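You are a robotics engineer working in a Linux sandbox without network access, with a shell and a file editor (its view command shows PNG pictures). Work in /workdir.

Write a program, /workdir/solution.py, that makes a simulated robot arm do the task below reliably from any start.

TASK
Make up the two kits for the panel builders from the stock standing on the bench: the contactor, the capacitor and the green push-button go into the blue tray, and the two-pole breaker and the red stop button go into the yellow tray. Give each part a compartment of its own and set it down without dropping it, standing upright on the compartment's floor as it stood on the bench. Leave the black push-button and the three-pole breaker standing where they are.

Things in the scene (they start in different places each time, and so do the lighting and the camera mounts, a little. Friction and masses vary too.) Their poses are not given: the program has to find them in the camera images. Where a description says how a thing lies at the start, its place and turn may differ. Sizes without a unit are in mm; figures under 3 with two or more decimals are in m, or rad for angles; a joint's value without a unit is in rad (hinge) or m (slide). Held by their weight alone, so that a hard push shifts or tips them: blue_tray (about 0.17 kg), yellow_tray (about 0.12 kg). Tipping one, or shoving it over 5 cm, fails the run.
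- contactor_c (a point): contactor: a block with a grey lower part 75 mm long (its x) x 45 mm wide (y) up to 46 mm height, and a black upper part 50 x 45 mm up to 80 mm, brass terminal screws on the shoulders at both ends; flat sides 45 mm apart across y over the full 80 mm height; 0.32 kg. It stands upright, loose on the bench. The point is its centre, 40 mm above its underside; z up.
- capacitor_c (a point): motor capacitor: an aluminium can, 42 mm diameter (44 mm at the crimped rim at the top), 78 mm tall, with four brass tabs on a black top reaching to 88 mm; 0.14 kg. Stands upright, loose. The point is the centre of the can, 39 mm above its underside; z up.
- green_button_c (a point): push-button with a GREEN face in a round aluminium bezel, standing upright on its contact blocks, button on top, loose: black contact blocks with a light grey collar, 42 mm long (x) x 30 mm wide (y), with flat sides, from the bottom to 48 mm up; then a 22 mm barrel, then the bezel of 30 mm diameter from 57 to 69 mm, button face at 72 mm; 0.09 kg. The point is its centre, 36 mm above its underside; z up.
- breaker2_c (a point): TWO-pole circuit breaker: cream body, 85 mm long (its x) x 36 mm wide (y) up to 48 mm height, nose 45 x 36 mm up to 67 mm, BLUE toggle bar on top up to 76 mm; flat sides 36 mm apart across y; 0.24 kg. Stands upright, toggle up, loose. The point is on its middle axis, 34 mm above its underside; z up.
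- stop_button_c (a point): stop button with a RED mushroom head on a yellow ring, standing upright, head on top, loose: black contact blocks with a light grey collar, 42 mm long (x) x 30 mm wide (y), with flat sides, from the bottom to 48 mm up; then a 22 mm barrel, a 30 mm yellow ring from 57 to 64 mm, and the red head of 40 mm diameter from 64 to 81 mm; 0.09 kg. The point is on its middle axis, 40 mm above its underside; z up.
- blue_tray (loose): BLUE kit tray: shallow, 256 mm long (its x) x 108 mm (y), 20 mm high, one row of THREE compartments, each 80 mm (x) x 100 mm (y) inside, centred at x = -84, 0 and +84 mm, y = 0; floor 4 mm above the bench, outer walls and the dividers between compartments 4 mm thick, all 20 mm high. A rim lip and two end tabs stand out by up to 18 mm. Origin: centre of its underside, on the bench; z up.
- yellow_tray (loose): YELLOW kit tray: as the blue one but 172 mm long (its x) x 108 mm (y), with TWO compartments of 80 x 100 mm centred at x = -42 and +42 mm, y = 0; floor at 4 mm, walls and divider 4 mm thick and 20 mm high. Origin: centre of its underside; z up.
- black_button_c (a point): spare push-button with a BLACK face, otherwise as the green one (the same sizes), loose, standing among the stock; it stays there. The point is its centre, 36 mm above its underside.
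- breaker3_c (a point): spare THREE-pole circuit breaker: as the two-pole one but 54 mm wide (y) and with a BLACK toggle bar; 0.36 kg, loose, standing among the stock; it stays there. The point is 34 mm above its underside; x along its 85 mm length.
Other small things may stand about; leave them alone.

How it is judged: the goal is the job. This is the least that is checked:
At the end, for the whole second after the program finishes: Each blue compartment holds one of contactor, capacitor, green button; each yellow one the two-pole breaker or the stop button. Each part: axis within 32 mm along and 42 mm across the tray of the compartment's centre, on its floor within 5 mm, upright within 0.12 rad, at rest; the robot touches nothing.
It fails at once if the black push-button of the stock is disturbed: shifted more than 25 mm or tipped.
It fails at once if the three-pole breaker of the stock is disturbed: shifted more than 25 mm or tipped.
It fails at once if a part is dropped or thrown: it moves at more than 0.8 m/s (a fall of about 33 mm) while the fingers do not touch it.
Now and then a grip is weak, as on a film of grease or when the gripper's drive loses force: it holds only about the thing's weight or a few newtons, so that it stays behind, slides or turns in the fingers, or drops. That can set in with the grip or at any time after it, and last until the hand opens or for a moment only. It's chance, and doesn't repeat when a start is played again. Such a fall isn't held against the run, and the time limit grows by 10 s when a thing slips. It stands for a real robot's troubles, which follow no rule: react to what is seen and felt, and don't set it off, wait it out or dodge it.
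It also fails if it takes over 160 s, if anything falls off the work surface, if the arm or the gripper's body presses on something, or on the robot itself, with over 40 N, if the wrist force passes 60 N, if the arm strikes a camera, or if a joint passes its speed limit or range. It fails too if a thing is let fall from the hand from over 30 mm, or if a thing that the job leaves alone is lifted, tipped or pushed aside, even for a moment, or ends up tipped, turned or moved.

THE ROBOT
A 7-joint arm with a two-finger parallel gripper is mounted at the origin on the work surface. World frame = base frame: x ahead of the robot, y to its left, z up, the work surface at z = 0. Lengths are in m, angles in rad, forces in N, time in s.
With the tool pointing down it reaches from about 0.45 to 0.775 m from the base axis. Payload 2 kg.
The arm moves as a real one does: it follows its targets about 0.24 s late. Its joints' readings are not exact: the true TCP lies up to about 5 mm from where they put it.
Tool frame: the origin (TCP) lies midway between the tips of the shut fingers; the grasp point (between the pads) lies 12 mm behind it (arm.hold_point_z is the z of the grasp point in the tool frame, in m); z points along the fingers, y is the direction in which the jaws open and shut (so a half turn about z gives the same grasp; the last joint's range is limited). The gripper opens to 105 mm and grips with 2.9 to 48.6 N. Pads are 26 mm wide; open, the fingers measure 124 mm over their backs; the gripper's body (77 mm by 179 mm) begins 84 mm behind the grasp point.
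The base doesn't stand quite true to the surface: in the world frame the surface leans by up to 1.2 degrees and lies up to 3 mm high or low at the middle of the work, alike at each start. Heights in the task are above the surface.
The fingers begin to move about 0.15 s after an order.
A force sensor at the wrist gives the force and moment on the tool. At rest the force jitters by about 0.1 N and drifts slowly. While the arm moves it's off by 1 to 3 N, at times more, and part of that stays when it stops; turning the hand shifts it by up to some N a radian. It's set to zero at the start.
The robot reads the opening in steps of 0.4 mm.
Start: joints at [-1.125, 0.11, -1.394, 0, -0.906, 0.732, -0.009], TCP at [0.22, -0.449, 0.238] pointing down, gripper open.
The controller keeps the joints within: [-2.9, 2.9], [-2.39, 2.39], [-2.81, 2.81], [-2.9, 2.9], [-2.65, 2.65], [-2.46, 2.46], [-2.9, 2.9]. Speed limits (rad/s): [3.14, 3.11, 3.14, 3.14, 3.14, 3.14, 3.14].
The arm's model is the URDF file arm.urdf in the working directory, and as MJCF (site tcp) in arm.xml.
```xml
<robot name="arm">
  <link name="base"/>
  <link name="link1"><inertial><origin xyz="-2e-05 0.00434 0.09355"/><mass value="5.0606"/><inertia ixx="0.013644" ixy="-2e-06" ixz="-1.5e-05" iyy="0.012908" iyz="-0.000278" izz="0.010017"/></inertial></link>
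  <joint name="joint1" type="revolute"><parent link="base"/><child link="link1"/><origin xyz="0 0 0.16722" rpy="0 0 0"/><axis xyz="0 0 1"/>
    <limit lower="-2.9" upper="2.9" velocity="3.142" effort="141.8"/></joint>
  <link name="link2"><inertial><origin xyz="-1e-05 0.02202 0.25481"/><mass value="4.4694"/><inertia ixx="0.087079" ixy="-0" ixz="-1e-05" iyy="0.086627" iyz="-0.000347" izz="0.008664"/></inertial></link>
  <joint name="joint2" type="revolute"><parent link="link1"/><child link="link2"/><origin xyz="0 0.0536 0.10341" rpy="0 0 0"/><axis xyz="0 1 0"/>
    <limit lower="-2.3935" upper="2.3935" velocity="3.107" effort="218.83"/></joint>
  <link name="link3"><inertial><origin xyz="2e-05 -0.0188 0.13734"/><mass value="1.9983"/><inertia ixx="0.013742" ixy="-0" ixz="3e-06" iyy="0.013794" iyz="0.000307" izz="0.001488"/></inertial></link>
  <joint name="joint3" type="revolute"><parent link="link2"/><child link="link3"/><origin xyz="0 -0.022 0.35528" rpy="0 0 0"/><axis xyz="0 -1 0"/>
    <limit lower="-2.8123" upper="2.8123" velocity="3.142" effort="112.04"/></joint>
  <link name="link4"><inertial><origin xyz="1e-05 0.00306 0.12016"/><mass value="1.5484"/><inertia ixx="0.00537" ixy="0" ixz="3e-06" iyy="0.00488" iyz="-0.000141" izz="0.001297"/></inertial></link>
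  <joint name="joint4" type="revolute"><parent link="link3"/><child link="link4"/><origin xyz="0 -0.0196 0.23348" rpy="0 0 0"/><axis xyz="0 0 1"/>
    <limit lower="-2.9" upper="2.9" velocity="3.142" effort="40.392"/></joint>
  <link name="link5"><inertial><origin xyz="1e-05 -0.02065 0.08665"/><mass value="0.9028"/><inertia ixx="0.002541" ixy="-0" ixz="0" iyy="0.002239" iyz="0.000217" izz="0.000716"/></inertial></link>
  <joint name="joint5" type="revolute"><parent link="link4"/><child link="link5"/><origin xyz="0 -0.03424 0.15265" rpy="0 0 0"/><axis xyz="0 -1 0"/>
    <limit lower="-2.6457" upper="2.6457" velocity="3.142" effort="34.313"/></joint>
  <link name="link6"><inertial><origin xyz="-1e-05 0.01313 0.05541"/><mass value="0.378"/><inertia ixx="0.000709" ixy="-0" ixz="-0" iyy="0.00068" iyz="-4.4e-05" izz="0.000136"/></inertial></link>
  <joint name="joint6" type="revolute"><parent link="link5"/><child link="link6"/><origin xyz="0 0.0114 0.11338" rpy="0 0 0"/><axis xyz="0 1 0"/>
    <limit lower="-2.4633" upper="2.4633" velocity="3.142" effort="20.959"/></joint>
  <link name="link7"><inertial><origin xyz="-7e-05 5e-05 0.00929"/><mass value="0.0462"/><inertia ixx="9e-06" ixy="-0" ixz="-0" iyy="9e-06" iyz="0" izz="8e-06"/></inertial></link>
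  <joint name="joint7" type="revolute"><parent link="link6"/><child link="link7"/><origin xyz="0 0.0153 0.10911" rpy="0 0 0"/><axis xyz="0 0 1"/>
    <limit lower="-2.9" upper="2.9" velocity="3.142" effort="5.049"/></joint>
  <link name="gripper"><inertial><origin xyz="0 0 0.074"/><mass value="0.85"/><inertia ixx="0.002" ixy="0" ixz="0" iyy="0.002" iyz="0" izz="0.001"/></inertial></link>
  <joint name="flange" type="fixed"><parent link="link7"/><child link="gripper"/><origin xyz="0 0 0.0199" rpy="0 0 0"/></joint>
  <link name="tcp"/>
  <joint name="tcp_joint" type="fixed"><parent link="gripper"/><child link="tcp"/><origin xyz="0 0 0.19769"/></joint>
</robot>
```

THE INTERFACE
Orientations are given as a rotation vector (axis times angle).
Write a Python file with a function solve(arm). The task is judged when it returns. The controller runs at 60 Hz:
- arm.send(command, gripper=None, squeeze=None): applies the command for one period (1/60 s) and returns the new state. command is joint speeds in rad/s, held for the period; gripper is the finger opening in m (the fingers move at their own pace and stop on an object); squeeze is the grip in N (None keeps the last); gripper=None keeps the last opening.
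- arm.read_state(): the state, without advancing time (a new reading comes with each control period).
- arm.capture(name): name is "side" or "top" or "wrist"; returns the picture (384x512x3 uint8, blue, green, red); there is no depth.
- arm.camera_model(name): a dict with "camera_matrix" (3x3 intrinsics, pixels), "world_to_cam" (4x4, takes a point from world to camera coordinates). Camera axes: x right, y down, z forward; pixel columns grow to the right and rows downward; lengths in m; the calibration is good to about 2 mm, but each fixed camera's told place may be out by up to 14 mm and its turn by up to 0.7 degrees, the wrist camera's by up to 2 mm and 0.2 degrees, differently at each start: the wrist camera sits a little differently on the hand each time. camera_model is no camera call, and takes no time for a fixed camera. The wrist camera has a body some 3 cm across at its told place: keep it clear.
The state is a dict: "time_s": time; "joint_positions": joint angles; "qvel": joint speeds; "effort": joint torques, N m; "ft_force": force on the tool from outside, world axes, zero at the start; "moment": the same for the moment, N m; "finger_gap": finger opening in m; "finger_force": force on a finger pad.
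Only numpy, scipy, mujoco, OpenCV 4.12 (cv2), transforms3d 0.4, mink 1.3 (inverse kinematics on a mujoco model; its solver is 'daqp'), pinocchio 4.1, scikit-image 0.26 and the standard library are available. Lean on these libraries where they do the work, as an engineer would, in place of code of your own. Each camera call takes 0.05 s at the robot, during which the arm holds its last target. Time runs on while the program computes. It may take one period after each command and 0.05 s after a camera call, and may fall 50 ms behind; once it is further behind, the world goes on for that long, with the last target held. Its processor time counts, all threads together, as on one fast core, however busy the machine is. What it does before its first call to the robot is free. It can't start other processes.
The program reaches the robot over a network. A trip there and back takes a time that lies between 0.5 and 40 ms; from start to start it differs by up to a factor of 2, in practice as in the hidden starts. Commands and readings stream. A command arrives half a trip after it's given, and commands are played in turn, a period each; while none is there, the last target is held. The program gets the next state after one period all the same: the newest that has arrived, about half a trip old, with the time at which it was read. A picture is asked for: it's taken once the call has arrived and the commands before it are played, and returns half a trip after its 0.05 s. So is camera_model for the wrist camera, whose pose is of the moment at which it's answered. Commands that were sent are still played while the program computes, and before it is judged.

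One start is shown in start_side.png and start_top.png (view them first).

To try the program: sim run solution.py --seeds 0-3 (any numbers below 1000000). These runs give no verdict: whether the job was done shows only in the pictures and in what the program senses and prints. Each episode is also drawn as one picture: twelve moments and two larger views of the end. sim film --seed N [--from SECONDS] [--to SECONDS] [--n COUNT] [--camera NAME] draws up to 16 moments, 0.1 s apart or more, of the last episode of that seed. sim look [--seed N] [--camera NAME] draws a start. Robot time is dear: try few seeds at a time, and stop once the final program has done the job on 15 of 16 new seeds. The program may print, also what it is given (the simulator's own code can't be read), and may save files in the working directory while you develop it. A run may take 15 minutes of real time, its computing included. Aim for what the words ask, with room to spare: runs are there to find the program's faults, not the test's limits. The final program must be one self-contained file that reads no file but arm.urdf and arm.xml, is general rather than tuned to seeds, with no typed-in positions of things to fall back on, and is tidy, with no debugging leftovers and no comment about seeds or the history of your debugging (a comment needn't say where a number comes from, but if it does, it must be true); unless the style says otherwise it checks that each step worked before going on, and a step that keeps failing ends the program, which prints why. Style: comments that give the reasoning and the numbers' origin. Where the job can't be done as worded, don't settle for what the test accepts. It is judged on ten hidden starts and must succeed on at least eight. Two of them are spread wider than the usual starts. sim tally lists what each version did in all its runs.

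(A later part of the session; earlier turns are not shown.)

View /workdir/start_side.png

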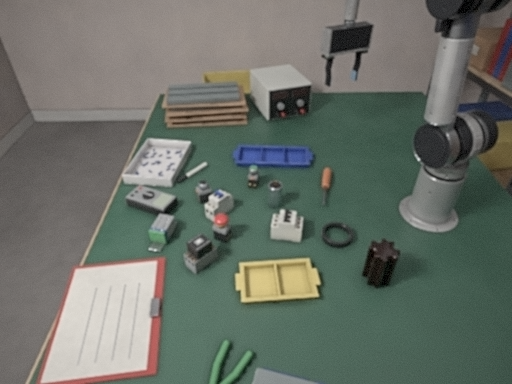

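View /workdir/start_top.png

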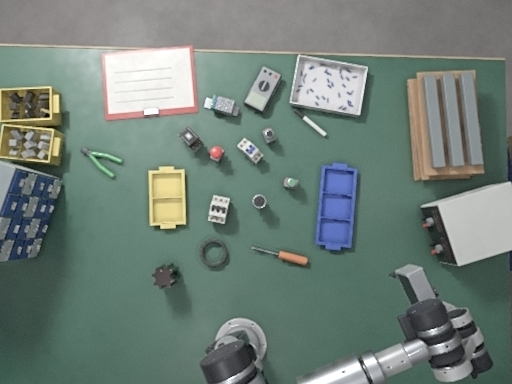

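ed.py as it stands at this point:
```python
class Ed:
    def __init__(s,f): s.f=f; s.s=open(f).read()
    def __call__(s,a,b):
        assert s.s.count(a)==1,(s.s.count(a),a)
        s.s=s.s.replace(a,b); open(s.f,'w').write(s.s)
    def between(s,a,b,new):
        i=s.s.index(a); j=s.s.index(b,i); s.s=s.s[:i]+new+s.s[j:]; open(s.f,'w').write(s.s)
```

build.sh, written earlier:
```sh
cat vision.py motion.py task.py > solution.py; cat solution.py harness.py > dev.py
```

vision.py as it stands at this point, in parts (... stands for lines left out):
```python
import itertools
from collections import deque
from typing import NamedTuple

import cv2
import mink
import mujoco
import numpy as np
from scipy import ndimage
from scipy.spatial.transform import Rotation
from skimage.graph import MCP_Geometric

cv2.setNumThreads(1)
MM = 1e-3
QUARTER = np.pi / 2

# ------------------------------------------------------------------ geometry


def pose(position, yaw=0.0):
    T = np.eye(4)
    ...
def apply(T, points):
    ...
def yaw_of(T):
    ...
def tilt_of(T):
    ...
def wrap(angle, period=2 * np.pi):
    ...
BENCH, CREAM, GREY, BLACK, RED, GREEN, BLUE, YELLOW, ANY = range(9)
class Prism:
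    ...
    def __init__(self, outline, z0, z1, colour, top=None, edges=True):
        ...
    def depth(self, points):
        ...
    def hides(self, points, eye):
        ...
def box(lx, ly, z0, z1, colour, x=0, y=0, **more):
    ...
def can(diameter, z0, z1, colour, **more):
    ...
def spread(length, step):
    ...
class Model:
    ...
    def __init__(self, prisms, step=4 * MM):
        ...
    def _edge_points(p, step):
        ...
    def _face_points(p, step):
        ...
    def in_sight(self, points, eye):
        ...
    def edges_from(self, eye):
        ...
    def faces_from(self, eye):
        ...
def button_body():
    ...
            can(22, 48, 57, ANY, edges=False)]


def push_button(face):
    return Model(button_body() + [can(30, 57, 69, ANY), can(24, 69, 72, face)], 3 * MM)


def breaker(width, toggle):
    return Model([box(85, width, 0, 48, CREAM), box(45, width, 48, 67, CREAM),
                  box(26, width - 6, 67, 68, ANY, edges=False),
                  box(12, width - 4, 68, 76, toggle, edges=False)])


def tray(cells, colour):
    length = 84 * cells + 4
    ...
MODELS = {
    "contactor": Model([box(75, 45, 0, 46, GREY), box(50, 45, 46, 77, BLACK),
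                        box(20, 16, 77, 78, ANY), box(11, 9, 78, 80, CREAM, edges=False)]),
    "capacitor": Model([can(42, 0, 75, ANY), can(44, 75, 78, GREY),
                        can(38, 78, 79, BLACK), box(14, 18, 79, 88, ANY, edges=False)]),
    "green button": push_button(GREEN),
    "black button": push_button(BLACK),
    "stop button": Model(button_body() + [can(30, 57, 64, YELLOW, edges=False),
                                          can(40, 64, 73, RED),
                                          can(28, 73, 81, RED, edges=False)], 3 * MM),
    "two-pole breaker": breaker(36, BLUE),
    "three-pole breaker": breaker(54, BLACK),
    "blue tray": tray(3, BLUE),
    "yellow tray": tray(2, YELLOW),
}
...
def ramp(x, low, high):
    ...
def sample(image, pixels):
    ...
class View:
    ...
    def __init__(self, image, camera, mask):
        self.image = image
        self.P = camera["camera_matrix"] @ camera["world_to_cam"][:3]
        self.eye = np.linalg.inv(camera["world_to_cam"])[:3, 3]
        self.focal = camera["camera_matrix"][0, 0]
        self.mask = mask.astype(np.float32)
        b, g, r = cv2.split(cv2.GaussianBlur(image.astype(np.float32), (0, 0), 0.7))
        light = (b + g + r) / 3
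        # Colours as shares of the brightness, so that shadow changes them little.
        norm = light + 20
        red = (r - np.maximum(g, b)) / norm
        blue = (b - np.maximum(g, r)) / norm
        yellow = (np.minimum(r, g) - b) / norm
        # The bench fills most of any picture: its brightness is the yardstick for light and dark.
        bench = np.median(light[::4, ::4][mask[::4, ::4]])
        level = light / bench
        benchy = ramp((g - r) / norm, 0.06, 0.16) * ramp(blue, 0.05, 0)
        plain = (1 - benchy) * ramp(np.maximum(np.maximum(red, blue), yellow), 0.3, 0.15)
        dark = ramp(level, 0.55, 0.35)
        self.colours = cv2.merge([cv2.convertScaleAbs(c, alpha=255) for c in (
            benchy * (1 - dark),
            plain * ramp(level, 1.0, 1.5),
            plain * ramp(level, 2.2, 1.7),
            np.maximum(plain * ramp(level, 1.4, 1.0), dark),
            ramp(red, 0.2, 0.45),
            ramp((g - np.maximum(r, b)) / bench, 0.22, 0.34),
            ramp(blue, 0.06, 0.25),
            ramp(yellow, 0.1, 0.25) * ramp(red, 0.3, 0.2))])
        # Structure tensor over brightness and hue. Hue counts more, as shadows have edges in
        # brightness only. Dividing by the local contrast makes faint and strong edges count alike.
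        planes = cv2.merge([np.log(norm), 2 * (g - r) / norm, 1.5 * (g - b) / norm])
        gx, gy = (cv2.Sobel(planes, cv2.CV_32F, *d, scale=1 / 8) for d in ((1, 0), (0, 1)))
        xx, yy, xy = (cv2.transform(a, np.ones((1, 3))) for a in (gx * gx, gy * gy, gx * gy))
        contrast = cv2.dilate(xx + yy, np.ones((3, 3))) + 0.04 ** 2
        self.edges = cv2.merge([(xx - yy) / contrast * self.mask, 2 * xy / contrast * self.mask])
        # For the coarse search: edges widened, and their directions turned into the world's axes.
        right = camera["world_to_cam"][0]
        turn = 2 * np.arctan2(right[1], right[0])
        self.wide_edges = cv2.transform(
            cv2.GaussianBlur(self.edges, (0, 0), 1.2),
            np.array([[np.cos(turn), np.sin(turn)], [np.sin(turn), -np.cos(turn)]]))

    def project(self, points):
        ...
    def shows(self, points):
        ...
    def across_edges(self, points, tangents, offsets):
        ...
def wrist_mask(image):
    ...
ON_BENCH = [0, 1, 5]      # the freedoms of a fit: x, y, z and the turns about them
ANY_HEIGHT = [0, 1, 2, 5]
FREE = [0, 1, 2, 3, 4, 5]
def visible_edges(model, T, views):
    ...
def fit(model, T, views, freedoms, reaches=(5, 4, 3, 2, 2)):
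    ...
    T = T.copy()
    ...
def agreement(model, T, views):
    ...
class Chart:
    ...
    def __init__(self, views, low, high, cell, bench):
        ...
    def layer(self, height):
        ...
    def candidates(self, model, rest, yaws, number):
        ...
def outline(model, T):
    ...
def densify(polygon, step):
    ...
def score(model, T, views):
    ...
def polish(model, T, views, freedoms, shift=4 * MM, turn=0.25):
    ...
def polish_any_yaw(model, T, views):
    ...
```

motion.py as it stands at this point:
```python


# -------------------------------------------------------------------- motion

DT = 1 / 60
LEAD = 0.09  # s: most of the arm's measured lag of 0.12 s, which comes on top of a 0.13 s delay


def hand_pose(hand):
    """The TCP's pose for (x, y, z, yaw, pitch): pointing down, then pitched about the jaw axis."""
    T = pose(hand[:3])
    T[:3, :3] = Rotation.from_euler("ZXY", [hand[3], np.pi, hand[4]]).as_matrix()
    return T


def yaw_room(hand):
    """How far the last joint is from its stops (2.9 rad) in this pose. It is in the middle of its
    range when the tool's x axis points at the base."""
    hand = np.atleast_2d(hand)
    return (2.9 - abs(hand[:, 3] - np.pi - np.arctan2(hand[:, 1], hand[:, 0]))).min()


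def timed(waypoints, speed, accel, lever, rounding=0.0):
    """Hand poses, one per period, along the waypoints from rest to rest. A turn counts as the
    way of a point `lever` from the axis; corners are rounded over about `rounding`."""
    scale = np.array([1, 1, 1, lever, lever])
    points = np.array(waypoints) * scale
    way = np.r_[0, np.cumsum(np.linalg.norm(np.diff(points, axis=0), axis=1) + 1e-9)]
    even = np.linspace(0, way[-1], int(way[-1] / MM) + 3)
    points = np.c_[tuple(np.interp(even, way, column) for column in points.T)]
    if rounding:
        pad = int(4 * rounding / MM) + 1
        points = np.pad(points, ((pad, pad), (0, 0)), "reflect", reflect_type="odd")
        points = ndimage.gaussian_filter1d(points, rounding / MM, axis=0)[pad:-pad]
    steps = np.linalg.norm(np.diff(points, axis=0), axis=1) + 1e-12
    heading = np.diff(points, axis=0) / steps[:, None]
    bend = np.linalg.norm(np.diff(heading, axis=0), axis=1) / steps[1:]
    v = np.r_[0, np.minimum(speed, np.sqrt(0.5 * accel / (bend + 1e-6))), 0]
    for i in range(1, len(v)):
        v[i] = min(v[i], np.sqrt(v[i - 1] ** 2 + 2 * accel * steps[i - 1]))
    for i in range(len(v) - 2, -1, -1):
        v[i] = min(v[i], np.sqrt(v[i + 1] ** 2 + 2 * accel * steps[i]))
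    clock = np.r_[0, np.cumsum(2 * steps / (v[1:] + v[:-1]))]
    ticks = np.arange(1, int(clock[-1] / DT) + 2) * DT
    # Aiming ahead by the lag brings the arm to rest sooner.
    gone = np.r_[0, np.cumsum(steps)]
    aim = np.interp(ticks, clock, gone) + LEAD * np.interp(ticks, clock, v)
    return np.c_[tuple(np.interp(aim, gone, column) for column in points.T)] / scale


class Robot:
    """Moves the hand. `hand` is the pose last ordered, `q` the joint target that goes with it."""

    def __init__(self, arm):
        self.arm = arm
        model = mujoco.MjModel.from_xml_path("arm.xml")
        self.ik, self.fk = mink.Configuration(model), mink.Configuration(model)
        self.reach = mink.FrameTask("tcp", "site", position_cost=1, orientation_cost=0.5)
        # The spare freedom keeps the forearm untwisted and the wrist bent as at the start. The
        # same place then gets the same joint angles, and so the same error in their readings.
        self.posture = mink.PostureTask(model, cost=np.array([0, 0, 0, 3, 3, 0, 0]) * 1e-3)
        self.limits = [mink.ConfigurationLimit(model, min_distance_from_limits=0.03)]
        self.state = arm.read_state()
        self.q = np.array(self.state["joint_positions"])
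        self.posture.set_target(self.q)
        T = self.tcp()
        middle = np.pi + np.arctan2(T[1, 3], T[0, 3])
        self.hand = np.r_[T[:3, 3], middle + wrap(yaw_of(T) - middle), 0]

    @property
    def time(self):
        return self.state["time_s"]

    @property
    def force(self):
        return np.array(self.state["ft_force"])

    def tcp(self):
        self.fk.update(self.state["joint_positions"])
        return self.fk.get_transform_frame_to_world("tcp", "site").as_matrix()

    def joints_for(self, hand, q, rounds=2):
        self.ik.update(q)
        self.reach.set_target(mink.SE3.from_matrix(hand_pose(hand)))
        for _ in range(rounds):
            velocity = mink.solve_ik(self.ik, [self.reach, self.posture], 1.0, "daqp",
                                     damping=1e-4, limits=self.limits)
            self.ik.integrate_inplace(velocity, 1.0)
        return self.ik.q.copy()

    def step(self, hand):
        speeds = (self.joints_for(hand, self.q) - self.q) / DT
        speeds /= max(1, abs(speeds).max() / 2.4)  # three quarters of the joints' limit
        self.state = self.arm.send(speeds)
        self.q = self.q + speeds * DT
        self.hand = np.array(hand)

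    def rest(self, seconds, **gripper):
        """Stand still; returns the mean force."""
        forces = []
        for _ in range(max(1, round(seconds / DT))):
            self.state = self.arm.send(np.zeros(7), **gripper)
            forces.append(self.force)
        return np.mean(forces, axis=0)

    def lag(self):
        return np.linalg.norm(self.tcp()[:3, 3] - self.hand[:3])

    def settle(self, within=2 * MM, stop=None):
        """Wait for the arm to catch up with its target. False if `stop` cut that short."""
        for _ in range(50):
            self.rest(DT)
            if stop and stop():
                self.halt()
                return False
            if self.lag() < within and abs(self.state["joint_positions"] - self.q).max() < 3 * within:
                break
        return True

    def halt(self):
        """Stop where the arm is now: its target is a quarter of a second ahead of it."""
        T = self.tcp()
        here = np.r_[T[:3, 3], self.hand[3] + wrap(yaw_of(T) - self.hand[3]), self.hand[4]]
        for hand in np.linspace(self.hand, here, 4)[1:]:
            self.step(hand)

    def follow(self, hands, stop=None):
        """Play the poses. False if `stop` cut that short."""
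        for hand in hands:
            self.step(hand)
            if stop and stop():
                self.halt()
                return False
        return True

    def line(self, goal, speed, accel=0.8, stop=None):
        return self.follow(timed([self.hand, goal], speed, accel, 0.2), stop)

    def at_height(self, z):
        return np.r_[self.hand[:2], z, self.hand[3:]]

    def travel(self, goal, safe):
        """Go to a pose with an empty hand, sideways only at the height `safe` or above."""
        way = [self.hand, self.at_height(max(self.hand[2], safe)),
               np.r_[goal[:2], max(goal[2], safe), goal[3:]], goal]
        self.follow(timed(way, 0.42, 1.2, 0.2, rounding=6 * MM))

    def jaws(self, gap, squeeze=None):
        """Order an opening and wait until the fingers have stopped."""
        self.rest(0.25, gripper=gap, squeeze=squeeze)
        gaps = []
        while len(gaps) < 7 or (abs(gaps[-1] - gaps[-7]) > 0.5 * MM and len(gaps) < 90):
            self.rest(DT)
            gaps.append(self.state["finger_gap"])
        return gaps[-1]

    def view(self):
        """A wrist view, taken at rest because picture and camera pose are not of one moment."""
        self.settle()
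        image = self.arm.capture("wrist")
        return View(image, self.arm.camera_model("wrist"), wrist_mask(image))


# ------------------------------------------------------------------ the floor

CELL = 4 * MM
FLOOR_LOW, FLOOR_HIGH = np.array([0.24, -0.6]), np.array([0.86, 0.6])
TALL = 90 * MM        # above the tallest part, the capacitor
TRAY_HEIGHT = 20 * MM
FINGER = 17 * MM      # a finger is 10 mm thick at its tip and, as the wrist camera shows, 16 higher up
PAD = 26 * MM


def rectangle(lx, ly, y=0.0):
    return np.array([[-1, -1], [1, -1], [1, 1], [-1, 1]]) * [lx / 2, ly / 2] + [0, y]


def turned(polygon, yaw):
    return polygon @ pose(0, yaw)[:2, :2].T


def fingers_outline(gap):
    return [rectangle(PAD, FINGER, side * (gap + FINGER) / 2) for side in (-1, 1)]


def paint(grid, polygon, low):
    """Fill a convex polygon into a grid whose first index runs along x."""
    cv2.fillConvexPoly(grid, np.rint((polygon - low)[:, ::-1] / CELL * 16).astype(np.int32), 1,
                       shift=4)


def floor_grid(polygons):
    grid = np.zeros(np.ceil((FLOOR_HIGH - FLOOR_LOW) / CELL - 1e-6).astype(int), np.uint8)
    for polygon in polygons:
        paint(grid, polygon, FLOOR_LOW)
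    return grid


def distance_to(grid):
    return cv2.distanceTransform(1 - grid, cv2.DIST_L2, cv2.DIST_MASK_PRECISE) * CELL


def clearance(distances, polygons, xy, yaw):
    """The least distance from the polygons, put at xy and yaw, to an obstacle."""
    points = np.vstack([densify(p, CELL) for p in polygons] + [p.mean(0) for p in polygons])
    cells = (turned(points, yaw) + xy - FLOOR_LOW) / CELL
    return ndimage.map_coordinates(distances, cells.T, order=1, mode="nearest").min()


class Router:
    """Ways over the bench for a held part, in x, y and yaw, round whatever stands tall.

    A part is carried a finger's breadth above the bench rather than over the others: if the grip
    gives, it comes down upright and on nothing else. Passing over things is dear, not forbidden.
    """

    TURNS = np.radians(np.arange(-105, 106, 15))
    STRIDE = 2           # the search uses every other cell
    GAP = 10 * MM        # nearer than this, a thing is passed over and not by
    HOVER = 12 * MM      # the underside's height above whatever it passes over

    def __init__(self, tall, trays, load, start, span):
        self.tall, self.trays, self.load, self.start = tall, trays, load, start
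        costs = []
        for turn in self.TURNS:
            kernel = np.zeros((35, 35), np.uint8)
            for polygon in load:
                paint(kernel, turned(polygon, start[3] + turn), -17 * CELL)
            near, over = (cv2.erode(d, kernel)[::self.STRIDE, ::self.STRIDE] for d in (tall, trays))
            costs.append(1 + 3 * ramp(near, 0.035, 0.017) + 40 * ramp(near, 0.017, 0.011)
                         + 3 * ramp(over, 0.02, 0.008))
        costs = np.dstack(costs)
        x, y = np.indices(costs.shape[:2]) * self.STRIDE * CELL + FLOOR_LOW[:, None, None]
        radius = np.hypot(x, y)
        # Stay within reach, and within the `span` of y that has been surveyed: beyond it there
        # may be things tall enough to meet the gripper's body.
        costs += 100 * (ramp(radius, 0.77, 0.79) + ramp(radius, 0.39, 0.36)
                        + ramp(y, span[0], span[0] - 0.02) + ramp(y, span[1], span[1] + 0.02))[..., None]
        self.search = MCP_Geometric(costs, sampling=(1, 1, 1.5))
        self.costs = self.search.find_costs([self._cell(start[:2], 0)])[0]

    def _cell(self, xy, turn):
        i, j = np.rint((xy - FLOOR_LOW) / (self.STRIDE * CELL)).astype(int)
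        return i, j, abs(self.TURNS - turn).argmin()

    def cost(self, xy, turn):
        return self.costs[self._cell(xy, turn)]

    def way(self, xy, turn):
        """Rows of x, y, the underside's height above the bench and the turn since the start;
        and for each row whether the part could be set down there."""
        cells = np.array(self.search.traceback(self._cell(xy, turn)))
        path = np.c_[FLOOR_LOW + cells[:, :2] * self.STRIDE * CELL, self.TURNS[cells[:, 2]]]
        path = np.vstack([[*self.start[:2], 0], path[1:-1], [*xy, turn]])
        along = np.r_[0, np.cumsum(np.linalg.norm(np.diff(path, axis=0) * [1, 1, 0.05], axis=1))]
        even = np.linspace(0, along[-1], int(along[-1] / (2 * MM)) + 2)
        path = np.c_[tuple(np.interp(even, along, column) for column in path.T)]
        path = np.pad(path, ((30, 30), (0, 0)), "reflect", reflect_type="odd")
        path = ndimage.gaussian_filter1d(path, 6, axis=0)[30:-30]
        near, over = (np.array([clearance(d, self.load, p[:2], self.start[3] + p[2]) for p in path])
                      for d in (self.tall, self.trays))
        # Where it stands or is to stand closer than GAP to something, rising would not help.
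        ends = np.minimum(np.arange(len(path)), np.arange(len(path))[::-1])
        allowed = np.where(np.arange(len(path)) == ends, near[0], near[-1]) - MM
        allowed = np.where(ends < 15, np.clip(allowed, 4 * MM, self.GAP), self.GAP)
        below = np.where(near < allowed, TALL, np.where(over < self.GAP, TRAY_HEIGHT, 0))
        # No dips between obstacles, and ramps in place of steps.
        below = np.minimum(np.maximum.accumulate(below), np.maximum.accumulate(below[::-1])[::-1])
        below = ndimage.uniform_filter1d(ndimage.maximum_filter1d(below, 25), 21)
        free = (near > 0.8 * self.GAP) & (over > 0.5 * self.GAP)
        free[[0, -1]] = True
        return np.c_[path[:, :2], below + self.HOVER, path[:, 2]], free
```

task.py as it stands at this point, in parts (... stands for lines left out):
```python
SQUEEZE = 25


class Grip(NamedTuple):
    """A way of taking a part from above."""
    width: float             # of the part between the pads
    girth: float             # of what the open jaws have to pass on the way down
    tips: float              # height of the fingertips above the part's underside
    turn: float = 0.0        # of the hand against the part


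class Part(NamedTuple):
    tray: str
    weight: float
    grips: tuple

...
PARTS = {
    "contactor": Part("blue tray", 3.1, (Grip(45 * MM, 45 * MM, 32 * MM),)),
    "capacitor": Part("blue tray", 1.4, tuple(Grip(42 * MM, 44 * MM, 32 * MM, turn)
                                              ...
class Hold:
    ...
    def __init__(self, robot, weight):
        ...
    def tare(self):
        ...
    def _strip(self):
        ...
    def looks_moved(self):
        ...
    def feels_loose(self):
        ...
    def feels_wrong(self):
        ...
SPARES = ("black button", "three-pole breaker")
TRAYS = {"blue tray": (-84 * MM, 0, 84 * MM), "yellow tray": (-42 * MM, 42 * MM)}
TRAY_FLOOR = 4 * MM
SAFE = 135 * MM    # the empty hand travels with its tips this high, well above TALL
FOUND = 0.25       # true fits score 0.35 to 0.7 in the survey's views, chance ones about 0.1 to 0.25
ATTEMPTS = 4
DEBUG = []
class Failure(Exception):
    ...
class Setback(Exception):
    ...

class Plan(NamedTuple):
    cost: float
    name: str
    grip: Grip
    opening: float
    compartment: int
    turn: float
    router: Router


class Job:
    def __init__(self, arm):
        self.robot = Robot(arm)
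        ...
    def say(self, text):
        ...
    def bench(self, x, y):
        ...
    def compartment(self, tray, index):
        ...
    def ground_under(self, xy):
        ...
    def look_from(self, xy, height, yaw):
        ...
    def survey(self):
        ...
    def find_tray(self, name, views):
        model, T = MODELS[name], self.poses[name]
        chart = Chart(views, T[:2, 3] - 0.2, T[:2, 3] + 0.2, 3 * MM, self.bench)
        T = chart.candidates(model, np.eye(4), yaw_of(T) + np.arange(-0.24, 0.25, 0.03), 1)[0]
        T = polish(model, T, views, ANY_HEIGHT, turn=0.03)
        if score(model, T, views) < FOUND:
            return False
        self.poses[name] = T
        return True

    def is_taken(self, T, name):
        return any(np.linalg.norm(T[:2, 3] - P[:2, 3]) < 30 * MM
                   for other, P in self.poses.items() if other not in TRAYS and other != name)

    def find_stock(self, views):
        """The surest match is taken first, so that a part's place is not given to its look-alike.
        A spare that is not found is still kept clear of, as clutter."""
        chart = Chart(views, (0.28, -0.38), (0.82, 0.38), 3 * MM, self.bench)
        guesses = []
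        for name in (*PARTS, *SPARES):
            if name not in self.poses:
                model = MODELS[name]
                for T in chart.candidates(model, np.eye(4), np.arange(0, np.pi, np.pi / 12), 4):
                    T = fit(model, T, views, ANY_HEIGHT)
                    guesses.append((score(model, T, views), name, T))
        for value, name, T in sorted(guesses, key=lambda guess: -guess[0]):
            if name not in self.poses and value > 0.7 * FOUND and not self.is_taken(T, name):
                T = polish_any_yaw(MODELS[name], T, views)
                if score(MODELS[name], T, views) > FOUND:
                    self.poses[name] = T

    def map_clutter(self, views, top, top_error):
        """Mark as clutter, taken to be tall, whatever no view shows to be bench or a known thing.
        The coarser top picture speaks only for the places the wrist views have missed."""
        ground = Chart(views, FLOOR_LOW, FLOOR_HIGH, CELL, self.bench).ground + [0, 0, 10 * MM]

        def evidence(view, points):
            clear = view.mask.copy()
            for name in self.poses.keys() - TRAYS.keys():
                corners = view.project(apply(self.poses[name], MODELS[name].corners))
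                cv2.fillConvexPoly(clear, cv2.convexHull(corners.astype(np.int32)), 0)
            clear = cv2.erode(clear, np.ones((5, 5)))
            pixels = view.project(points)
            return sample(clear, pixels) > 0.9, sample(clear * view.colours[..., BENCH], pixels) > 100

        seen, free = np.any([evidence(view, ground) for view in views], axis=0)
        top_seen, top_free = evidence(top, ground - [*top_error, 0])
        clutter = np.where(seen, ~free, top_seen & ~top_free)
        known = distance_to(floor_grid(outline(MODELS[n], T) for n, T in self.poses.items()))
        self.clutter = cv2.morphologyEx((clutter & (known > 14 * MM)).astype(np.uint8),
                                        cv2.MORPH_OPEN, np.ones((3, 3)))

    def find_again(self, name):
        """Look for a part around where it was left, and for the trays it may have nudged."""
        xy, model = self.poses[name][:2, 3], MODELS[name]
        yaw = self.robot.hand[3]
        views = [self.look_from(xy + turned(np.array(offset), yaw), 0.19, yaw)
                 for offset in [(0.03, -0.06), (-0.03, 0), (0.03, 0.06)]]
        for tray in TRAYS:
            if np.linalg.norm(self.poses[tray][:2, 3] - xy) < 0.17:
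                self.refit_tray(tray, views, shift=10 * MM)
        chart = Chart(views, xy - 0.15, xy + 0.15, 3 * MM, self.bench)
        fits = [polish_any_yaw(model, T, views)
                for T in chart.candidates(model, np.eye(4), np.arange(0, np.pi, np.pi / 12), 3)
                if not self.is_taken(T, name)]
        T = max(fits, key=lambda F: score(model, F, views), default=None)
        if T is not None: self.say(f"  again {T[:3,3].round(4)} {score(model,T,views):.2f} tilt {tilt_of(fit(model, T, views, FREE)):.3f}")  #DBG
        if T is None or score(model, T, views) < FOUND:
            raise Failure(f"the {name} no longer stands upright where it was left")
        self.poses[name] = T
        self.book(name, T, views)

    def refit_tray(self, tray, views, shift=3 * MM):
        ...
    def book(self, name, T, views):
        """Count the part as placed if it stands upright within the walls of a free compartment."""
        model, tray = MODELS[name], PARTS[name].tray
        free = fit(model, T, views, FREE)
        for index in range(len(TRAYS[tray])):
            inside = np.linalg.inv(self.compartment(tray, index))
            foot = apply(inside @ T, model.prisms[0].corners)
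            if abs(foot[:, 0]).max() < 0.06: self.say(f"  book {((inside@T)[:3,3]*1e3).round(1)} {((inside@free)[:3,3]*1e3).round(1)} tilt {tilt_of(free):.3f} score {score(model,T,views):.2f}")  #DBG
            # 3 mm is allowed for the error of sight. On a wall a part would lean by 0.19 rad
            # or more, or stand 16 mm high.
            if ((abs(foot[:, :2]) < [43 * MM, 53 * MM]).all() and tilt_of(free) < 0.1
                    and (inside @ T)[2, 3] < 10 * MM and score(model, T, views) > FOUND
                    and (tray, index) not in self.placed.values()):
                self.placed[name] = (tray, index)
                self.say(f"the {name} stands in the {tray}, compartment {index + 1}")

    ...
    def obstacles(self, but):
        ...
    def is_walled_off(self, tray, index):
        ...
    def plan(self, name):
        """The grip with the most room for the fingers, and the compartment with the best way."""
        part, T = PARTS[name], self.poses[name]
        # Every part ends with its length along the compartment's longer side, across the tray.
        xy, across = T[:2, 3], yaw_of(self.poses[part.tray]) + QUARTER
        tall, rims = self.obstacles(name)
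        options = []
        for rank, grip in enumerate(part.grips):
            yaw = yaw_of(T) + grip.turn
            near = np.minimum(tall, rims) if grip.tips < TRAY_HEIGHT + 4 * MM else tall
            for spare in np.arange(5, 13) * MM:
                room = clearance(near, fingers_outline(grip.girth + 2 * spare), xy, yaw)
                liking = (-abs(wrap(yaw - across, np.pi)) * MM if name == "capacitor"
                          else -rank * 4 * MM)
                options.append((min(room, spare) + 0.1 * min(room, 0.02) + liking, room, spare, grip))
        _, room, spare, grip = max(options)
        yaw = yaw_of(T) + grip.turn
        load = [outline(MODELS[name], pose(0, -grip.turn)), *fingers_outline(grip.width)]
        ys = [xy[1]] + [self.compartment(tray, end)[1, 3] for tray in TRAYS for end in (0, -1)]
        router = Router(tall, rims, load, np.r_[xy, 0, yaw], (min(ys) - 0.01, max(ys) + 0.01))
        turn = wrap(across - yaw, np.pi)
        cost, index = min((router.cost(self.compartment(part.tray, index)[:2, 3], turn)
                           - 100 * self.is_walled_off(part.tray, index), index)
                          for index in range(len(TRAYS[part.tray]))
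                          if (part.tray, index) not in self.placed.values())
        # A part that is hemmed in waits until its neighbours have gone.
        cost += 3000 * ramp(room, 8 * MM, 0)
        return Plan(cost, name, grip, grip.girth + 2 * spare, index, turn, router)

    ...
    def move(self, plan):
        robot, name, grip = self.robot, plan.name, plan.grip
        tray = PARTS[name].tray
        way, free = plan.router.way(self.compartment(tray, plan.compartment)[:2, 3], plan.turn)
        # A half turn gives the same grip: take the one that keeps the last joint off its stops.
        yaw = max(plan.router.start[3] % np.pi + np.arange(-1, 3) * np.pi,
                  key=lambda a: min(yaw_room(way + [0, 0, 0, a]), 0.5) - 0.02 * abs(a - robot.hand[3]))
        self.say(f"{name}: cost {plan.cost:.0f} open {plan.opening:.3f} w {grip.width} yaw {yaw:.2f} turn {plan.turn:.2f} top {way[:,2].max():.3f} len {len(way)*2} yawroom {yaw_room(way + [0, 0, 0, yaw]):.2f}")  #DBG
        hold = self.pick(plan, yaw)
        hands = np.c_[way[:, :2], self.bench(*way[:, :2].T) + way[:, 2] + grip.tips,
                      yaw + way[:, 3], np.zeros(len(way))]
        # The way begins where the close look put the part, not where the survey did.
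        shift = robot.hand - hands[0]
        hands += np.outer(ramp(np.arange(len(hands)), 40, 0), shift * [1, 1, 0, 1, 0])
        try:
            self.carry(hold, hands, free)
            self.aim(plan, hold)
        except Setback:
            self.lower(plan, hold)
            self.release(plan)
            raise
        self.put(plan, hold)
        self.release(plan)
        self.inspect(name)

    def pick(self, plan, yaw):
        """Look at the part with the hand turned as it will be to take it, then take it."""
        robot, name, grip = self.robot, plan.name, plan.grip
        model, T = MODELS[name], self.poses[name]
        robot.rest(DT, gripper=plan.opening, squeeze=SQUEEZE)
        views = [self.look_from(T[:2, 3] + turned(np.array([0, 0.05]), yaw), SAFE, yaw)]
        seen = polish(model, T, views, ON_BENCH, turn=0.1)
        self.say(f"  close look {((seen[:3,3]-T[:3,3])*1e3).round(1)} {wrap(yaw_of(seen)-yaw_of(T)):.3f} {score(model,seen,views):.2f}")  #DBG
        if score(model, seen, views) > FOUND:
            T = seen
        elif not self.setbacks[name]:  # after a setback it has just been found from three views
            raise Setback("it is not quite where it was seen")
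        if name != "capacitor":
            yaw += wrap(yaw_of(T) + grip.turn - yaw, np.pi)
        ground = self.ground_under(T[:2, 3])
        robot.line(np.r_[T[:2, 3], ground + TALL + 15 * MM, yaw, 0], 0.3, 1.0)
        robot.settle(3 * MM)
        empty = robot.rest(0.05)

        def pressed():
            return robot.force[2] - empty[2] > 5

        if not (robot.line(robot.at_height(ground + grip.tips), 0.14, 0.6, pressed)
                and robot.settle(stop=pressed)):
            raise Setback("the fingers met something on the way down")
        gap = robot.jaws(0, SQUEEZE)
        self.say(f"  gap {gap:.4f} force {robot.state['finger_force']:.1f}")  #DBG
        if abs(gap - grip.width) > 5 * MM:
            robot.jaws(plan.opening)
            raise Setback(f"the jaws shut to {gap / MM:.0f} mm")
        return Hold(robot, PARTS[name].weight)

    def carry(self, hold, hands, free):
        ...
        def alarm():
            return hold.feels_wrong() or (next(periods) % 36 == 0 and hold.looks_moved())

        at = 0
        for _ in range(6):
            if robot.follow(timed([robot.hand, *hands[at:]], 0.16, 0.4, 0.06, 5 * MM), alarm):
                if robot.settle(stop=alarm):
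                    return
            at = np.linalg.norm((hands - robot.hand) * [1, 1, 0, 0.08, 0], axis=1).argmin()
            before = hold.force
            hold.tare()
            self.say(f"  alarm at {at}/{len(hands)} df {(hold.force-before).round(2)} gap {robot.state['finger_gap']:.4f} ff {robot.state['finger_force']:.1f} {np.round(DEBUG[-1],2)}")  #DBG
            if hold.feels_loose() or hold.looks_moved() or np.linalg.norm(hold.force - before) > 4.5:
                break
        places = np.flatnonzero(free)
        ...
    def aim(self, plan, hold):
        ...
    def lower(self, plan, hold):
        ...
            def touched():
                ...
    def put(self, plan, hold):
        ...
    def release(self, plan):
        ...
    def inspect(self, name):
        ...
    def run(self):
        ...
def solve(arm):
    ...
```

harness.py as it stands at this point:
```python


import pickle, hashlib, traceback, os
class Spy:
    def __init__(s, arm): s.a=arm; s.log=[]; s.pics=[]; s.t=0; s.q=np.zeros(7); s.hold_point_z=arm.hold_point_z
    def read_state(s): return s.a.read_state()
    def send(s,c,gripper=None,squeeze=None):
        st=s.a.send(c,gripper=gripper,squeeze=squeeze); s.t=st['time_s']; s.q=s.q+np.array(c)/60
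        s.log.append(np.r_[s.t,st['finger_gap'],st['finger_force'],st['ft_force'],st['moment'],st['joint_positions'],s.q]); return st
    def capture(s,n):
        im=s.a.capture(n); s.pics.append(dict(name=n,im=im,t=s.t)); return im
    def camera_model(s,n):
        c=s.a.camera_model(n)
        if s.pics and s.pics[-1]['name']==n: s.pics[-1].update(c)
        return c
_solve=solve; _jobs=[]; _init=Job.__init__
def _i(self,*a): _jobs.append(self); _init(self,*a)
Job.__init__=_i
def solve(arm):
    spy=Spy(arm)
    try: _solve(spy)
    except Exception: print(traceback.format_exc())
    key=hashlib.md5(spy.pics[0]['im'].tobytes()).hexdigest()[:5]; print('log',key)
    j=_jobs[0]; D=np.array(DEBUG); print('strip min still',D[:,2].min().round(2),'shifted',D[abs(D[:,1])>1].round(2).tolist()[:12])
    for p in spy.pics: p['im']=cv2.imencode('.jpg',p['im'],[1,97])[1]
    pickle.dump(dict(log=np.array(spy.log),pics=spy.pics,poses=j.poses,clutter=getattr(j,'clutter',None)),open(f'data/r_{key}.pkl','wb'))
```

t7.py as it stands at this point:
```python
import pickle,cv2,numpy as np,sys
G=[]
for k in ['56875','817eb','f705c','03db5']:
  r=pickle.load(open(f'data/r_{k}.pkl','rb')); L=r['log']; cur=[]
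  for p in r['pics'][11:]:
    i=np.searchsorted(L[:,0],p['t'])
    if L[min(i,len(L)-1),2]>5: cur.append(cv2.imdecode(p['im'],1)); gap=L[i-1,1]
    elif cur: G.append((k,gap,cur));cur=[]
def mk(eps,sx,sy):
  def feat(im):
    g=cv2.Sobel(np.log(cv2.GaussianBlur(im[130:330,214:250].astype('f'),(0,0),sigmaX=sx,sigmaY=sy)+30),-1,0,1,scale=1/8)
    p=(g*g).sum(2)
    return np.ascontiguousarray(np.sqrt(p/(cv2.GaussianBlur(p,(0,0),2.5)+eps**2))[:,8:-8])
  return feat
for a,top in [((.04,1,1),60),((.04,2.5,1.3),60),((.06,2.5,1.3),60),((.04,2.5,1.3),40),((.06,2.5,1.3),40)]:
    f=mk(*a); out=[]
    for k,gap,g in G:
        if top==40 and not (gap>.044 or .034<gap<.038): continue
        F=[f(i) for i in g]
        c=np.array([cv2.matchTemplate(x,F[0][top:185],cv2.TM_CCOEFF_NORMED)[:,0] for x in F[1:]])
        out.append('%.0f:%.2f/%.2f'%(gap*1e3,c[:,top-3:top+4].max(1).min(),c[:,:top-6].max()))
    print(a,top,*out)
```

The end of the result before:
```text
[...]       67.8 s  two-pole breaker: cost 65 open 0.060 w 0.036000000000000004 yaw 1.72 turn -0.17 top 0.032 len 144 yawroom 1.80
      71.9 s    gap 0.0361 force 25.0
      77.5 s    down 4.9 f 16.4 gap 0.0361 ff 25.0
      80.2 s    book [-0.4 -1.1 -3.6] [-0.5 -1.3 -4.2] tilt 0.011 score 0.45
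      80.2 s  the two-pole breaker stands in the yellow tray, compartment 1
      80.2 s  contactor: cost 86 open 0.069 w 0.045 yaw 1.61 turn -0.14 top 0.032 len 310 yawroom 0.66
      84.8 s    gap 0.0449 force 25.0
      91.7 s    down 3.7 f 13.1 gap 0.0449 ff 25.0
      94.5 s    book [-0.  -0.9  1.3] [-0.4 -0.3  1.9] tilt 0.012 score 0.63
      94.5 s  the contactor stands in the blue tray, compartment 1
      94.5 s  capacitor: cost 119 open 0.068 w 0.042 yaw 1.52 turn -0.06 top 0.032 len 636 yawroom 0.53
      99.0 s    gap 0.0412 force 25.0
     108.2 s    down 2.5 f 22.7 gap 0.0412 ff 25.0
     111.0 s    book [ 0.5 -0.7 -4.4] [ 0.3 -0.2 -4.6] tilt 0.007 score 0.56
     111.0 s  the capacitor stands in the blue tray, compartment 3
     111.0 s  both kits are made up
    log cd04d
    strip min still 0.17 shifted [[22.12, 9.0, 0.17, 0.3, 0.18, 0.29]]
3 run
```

```bash
cd /workdir; python - <<'E'
from ed import Ed
v=Ed('vision.py')
v("            plain * ramp(level, 2.2, 1.7),\n","            plain,\n")
v("box(85, width, 0, 48, CREAM), box(45, width, 48, 67, CREAM),","box(85, width, 0, 48, GREY, top=CREAM), box(45, width, 48, 67, GREY, top=CREAM),")
v("def breaker(width, toggle):\n",'def breaker(width, toggle):\n    """Its sides lie in shade, where cream looks grey."""\n')
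v("from skimage.graph import MCP_Geometric\n","from skimage.graph import MCP_Geometric\nfrom skimage.morphology import remove_small_objects\n")
v("from skimage.morphology import remove_small_objects\n","from skimage.morphology import area_opening\n")
m=Ed('motion.py')
m.between("def yaw_room","def timed",'''def yaw_room(x, y, yaw):
    """How far the last joint is from its stops (2.9 rad) with the hand there. It is in the middle
    of its range when the tool's x axis points at the base."""
    return 2.9 - abs(yaw - np.pi - np.arctan2(y, x))


''')
m("    TURNS = np.radians(np.arange(-105, 106, 15))\n","")
m.between("    def __init__(self, tall, trays, load, start, span)","        for turn in self.TURNS","""    def __init__(self, tall, trays, load, start, yaws, span):
        \"\"\"`tall` and `trays` are distance maps, `load` the outlines of part and fingers in the
        hand's frame, `yaws` those of the hand at the start and at the end.\"\"\"
        self.tall, self.trays, self.load, self.start, self.yaws = tall, trays, load, start, yaws
        # Steps of 15 degrees, to 45 degrees beyond both ends.
        self.layers = np.arange(min(yaws) - np.pi / 4, max(yaws) + np.pi / 4, np.pi / 12)
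        costs = []
""")
m("for turn in self.TURNS:","for yaw in self.layers:")
m("turned(polygon, start[3] + turn)","turned(polygon, yaw)")
m("        self.search = MCP","        costs += 100 * ramp(yaw_room(x[..., None], y[..., None], self.layers), 0.3, 0.15)\n        self.search = MCP")
m.between("        self.costs = self.search","        along = np.r_[0",'''        self.costs = self.search.find_costs([self._cell(start, yaws[0])])[0]

    def _cell(self, xy, yaw):
        i, j = np.rint((xy - FLOOR_LOW) / (self.STRIDE * CELL)).astype(int)
        return i, j, abs(self.layers - yaw).argmin()

    def cost(self, xy):
        return self.costs[self._cell(xy, self.yaws[1])]

    def way(self, xy):
        """Rows of x, y, the underside's height above the bench and the yaw, 2 mm apart; and for
        each row whether the part could be set down there."""
        cells = np.array(self.search.traceback(self._cell(xy, self.yaws[1])))
        path = np.c_[FLOOR_LOW + cells[:, :2] * self.STRIDE * CELL, self.layers[cells[:, 2]]]
        path = np.vstack([[*self.start, self.yaws[0]], path[1:-1], [*xy, self.yaws[1]]])
''')
m("p[:2], self.start[3] + p[2])","p[:2], p[2])")
t=Ed('task.py')
t("    turn: float\n    router","    router")
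t.between("        router = Router(tall","        # A part that is hemmed","""        goals = {index: self.compartment(part.tray, index)[:2, 3]
                 for index in range(len(TRAYS[part.tray]))
                 if (part.tray, index) not in self.placed.values()}

        def merit(yaws):
            \"\"\"Half a turn gives the same grip: keep the last joint off its stops, and turn little.\"\"\"
            room = min(yaw_room(*xy, yaws[0]), *(yaw_room(*goal, yaws[1]) for goal in goals.values()))
            return 20 * min(room, 0.45) - abs(yaws[1] - yaws[0]) - 0.1 * abs(yaws[0] - self.robot.hand[3])

        halves = np.arange(-1, 3) * np.pi
        yaws = max(itertools.product(yaw % np.pi + halves, across % np.pi + halves), key=merit)
        router = Router(tall, rims, load, xy, yaws, (min(ys) - 0.01, max(ys) + 0.01))
        cost, index = min((router.cost(goal) - 100 * self.is_walled_off(part.tray, index), index)
                          for index, goal in goals.items())
""")
t("index, turn, router)","index, router)")
t.between("        way, free = plan.router.way","        # The way begins","""        way, free = plan.router.way(self.compartment(tray, plan.compartment)[:2, 3])
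        self.say(f"{name}: cost {plan.cost:.0f} open {plan.opening:.3f} w {grip.width:.3f} yaws {np.round(plan.router.yaws,2)} top {way[:,2].max():.3f} len {len(way)*2} yawroom {yaw_room(*way[:,[0,1,3]].T).min():.2f}")  #DBG
        hold = self.pick(plan)
        hands = np.c_[way, np.zeros(len(way))]
        hands[:, 2] += self.bench(*way[:, :2].T) + grip.tips
""")
t("def pick(self, plan, yaw):","def pick(self, plan):")
t("        model, T = MODELS[name], self.poses[name]\n        robot.rest","        model, T, yaw = MODELS[name], self.poses[name], plan.router.yaws[0]\n        robot.rest")
t("""            if hold.feels_loose() or hold.looks_moved() or np.linalg.norm(hold.force - before) > 4.5:
                break
""","""            change = hold.force - before
            if (hold.feels_loose() or hold.looks_moved() or np.linalg.norm(change) > 4.5
                    or change[2] > 0.45 + 0.35 * hold.weight):
                break
""")
t("""            pixels = view.project(points)
            return sample(clear, pixels) > 0.9, sample(clear * view.colours[..., BENCH], pixels) > 100
""","""            # Shrinking the bench keeps thin things, such as a screwdriver's shaft, on the map.
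            bench = cv2.erode(clear * view.colours[..., BENCH], np.ones((4, 4)))
            pixels = view.project(points)
            return sample(clear, pixels) > 0.9, sample(bench, pixels) > 80
""")
t("clear = cv2.erode(clear, np.ones((5, 5)))\n","")
t("            " "            # Shrinking","            # Shrinking")
t("sample(clear, pixels) > 0.9,","sample(cv2.erode(clear, np.ones((7, 7))), pixels) > 0.9,")
t.between("        self.clutter = cv2.morphologyEx","    def find_again","        self.clutter = area_opening((clutter & (known > 14 * MM)).astype(np.uint8), 8)\n\n")
t("""        self.poses[name] = T
        self.book(name, T, views)

""","""        self.poses[name] = T
        self.book(name, T, views)
        for other in self.placed.keys() - {name}:
            if np.linalg.norm(self.poses[other][:2, 3] - xy) < 0.1:
                del self.placed[other]
                self.book(other, polish(MODELS[other], self.poses[other], views, ANY_HEIGHT), views)

""")
t("and for the trays it may have nudged.","and at the trays and parts it may have nudged.")
t("""                self.say(f"the {name} stands in the {tray}, compartment {index + 1}")""","""                off = np.linalg.norm((inside @ T)[:2, 3]) / MM
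                self.say(f"the {name} stands in the {tray}, compartment {index + 1}: "
                         f"{off:.0f} mm off centre, leaning {tilt_of(free):.2f} rad")""")
h=Ed('harness.py')
h("    key=hashlib","""    j=_jobs[0]
    if j.robot.time<148:
      V=[View(p['im'],p,wrist_mask(p['im'])) for p in spy.pics[1:11]]
      for n in SPARES:
        if n in j.poses:
            T=j.poses[n]; v=min(V,key=lambda v:np.linalg.norm(v.eye[:2]-T[:2,3]+[.01,0])); A=fit(MODELS[n],T,[v],ON_BENCH)
            w=j.look_from(v.eye[:2].copy(),.28-j.bench(*v.eye[:2]),np.pi); B=polish(MODELS[n],A,[w],ON_BENCH); print('spare',n,((B-A)[:2,3]*1e3).round(1),round(wrap(yaw_of(B)-yaw_of(A)),3))
    key=hashlib""")
E
sh build.sh
cat > t9.py <<'E'
from dev import *
import sys
out=[]
for k in sys.argv[1:]:
    r=pickle.load(open(f'data/r_{k}.pkl','rb')); P=r['pics']
    for p in P[:11]: p['im']=cv2.imdecode(p['im'],1)
    class A:
        def capture(s,n): return P[0]['im']
        def camera_model(s,n): return P[0]
    class R: arm=A(); time=0
    j=Job.__new__(Job); j.robot=R(); j.poses={}; j.placed={}; j.plane=np.zeros(3); it=iter(P[1:11])
    def lf(*a): p=next(it); return View(p['im'],p,wrist_mask(p['im']))
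    j.look_from=lf; j.say=lambda s:print(s[:6],s[-4:],end=' | '); j.survey(); print()
    g=floor_grid(outline(MODELS[n],T) for n,T in j.poses.items())
    out.append(cv2.resize((255-j.clutter*200-g*80).astype('uint8'),None,fx=2.5,fy=2.5,interpolation=0)[::-1,::-1])
cv2.imwrite('m.png',np.vstack([np.hstack(out[i:i+2]) for i in range(0,len(out),2)]))
E
python t9.py 56875 817eb f705c 03db5 8a2c0 cd04d
```

View /workdir/m.png

```text
blue t 0.76 | yellow 0.72 | three- 0.57 | capaci 0.56 | two-po 0.56 | stop b 0.53 | contac 0.48 | black  0.45 | green  0.42 | 
blue t 0.74 | yellow 0.70 | stop b 0.54 | two-po 0.51 | capaci 0.52 | three- 0.50 | contac 0.49 | black  0.48 | green  0.42 | 
blue t 0.73 | yellow 0.71 | three- 0.56 | two-po 0.51 | contac 0.51 | stop b 0.51 | capaci 0.49 | black  0.46 | green  0.37 | 
blue t 0.63 | yellow 0.74 | contac 0.55 | black  0.49 | green  0.46 | two-po 0.45 | three- 0.43 | capaci 0.38 | stop b 0.44 | 
blue t 0.75 | yellow 0.70 | three- 0.52 | stop b 0.52 | contac 0.48 | two-po 0.47 | black  0.45 | capaci 0.45 | green  0.43 | 
blue t 0.77 | yellow 0.67 | capaci 0.59 | three- 0.56 | contac 0.56 | stop b 0.53 | black  0.51 | two-po 0.47 | green  0.36 |
```

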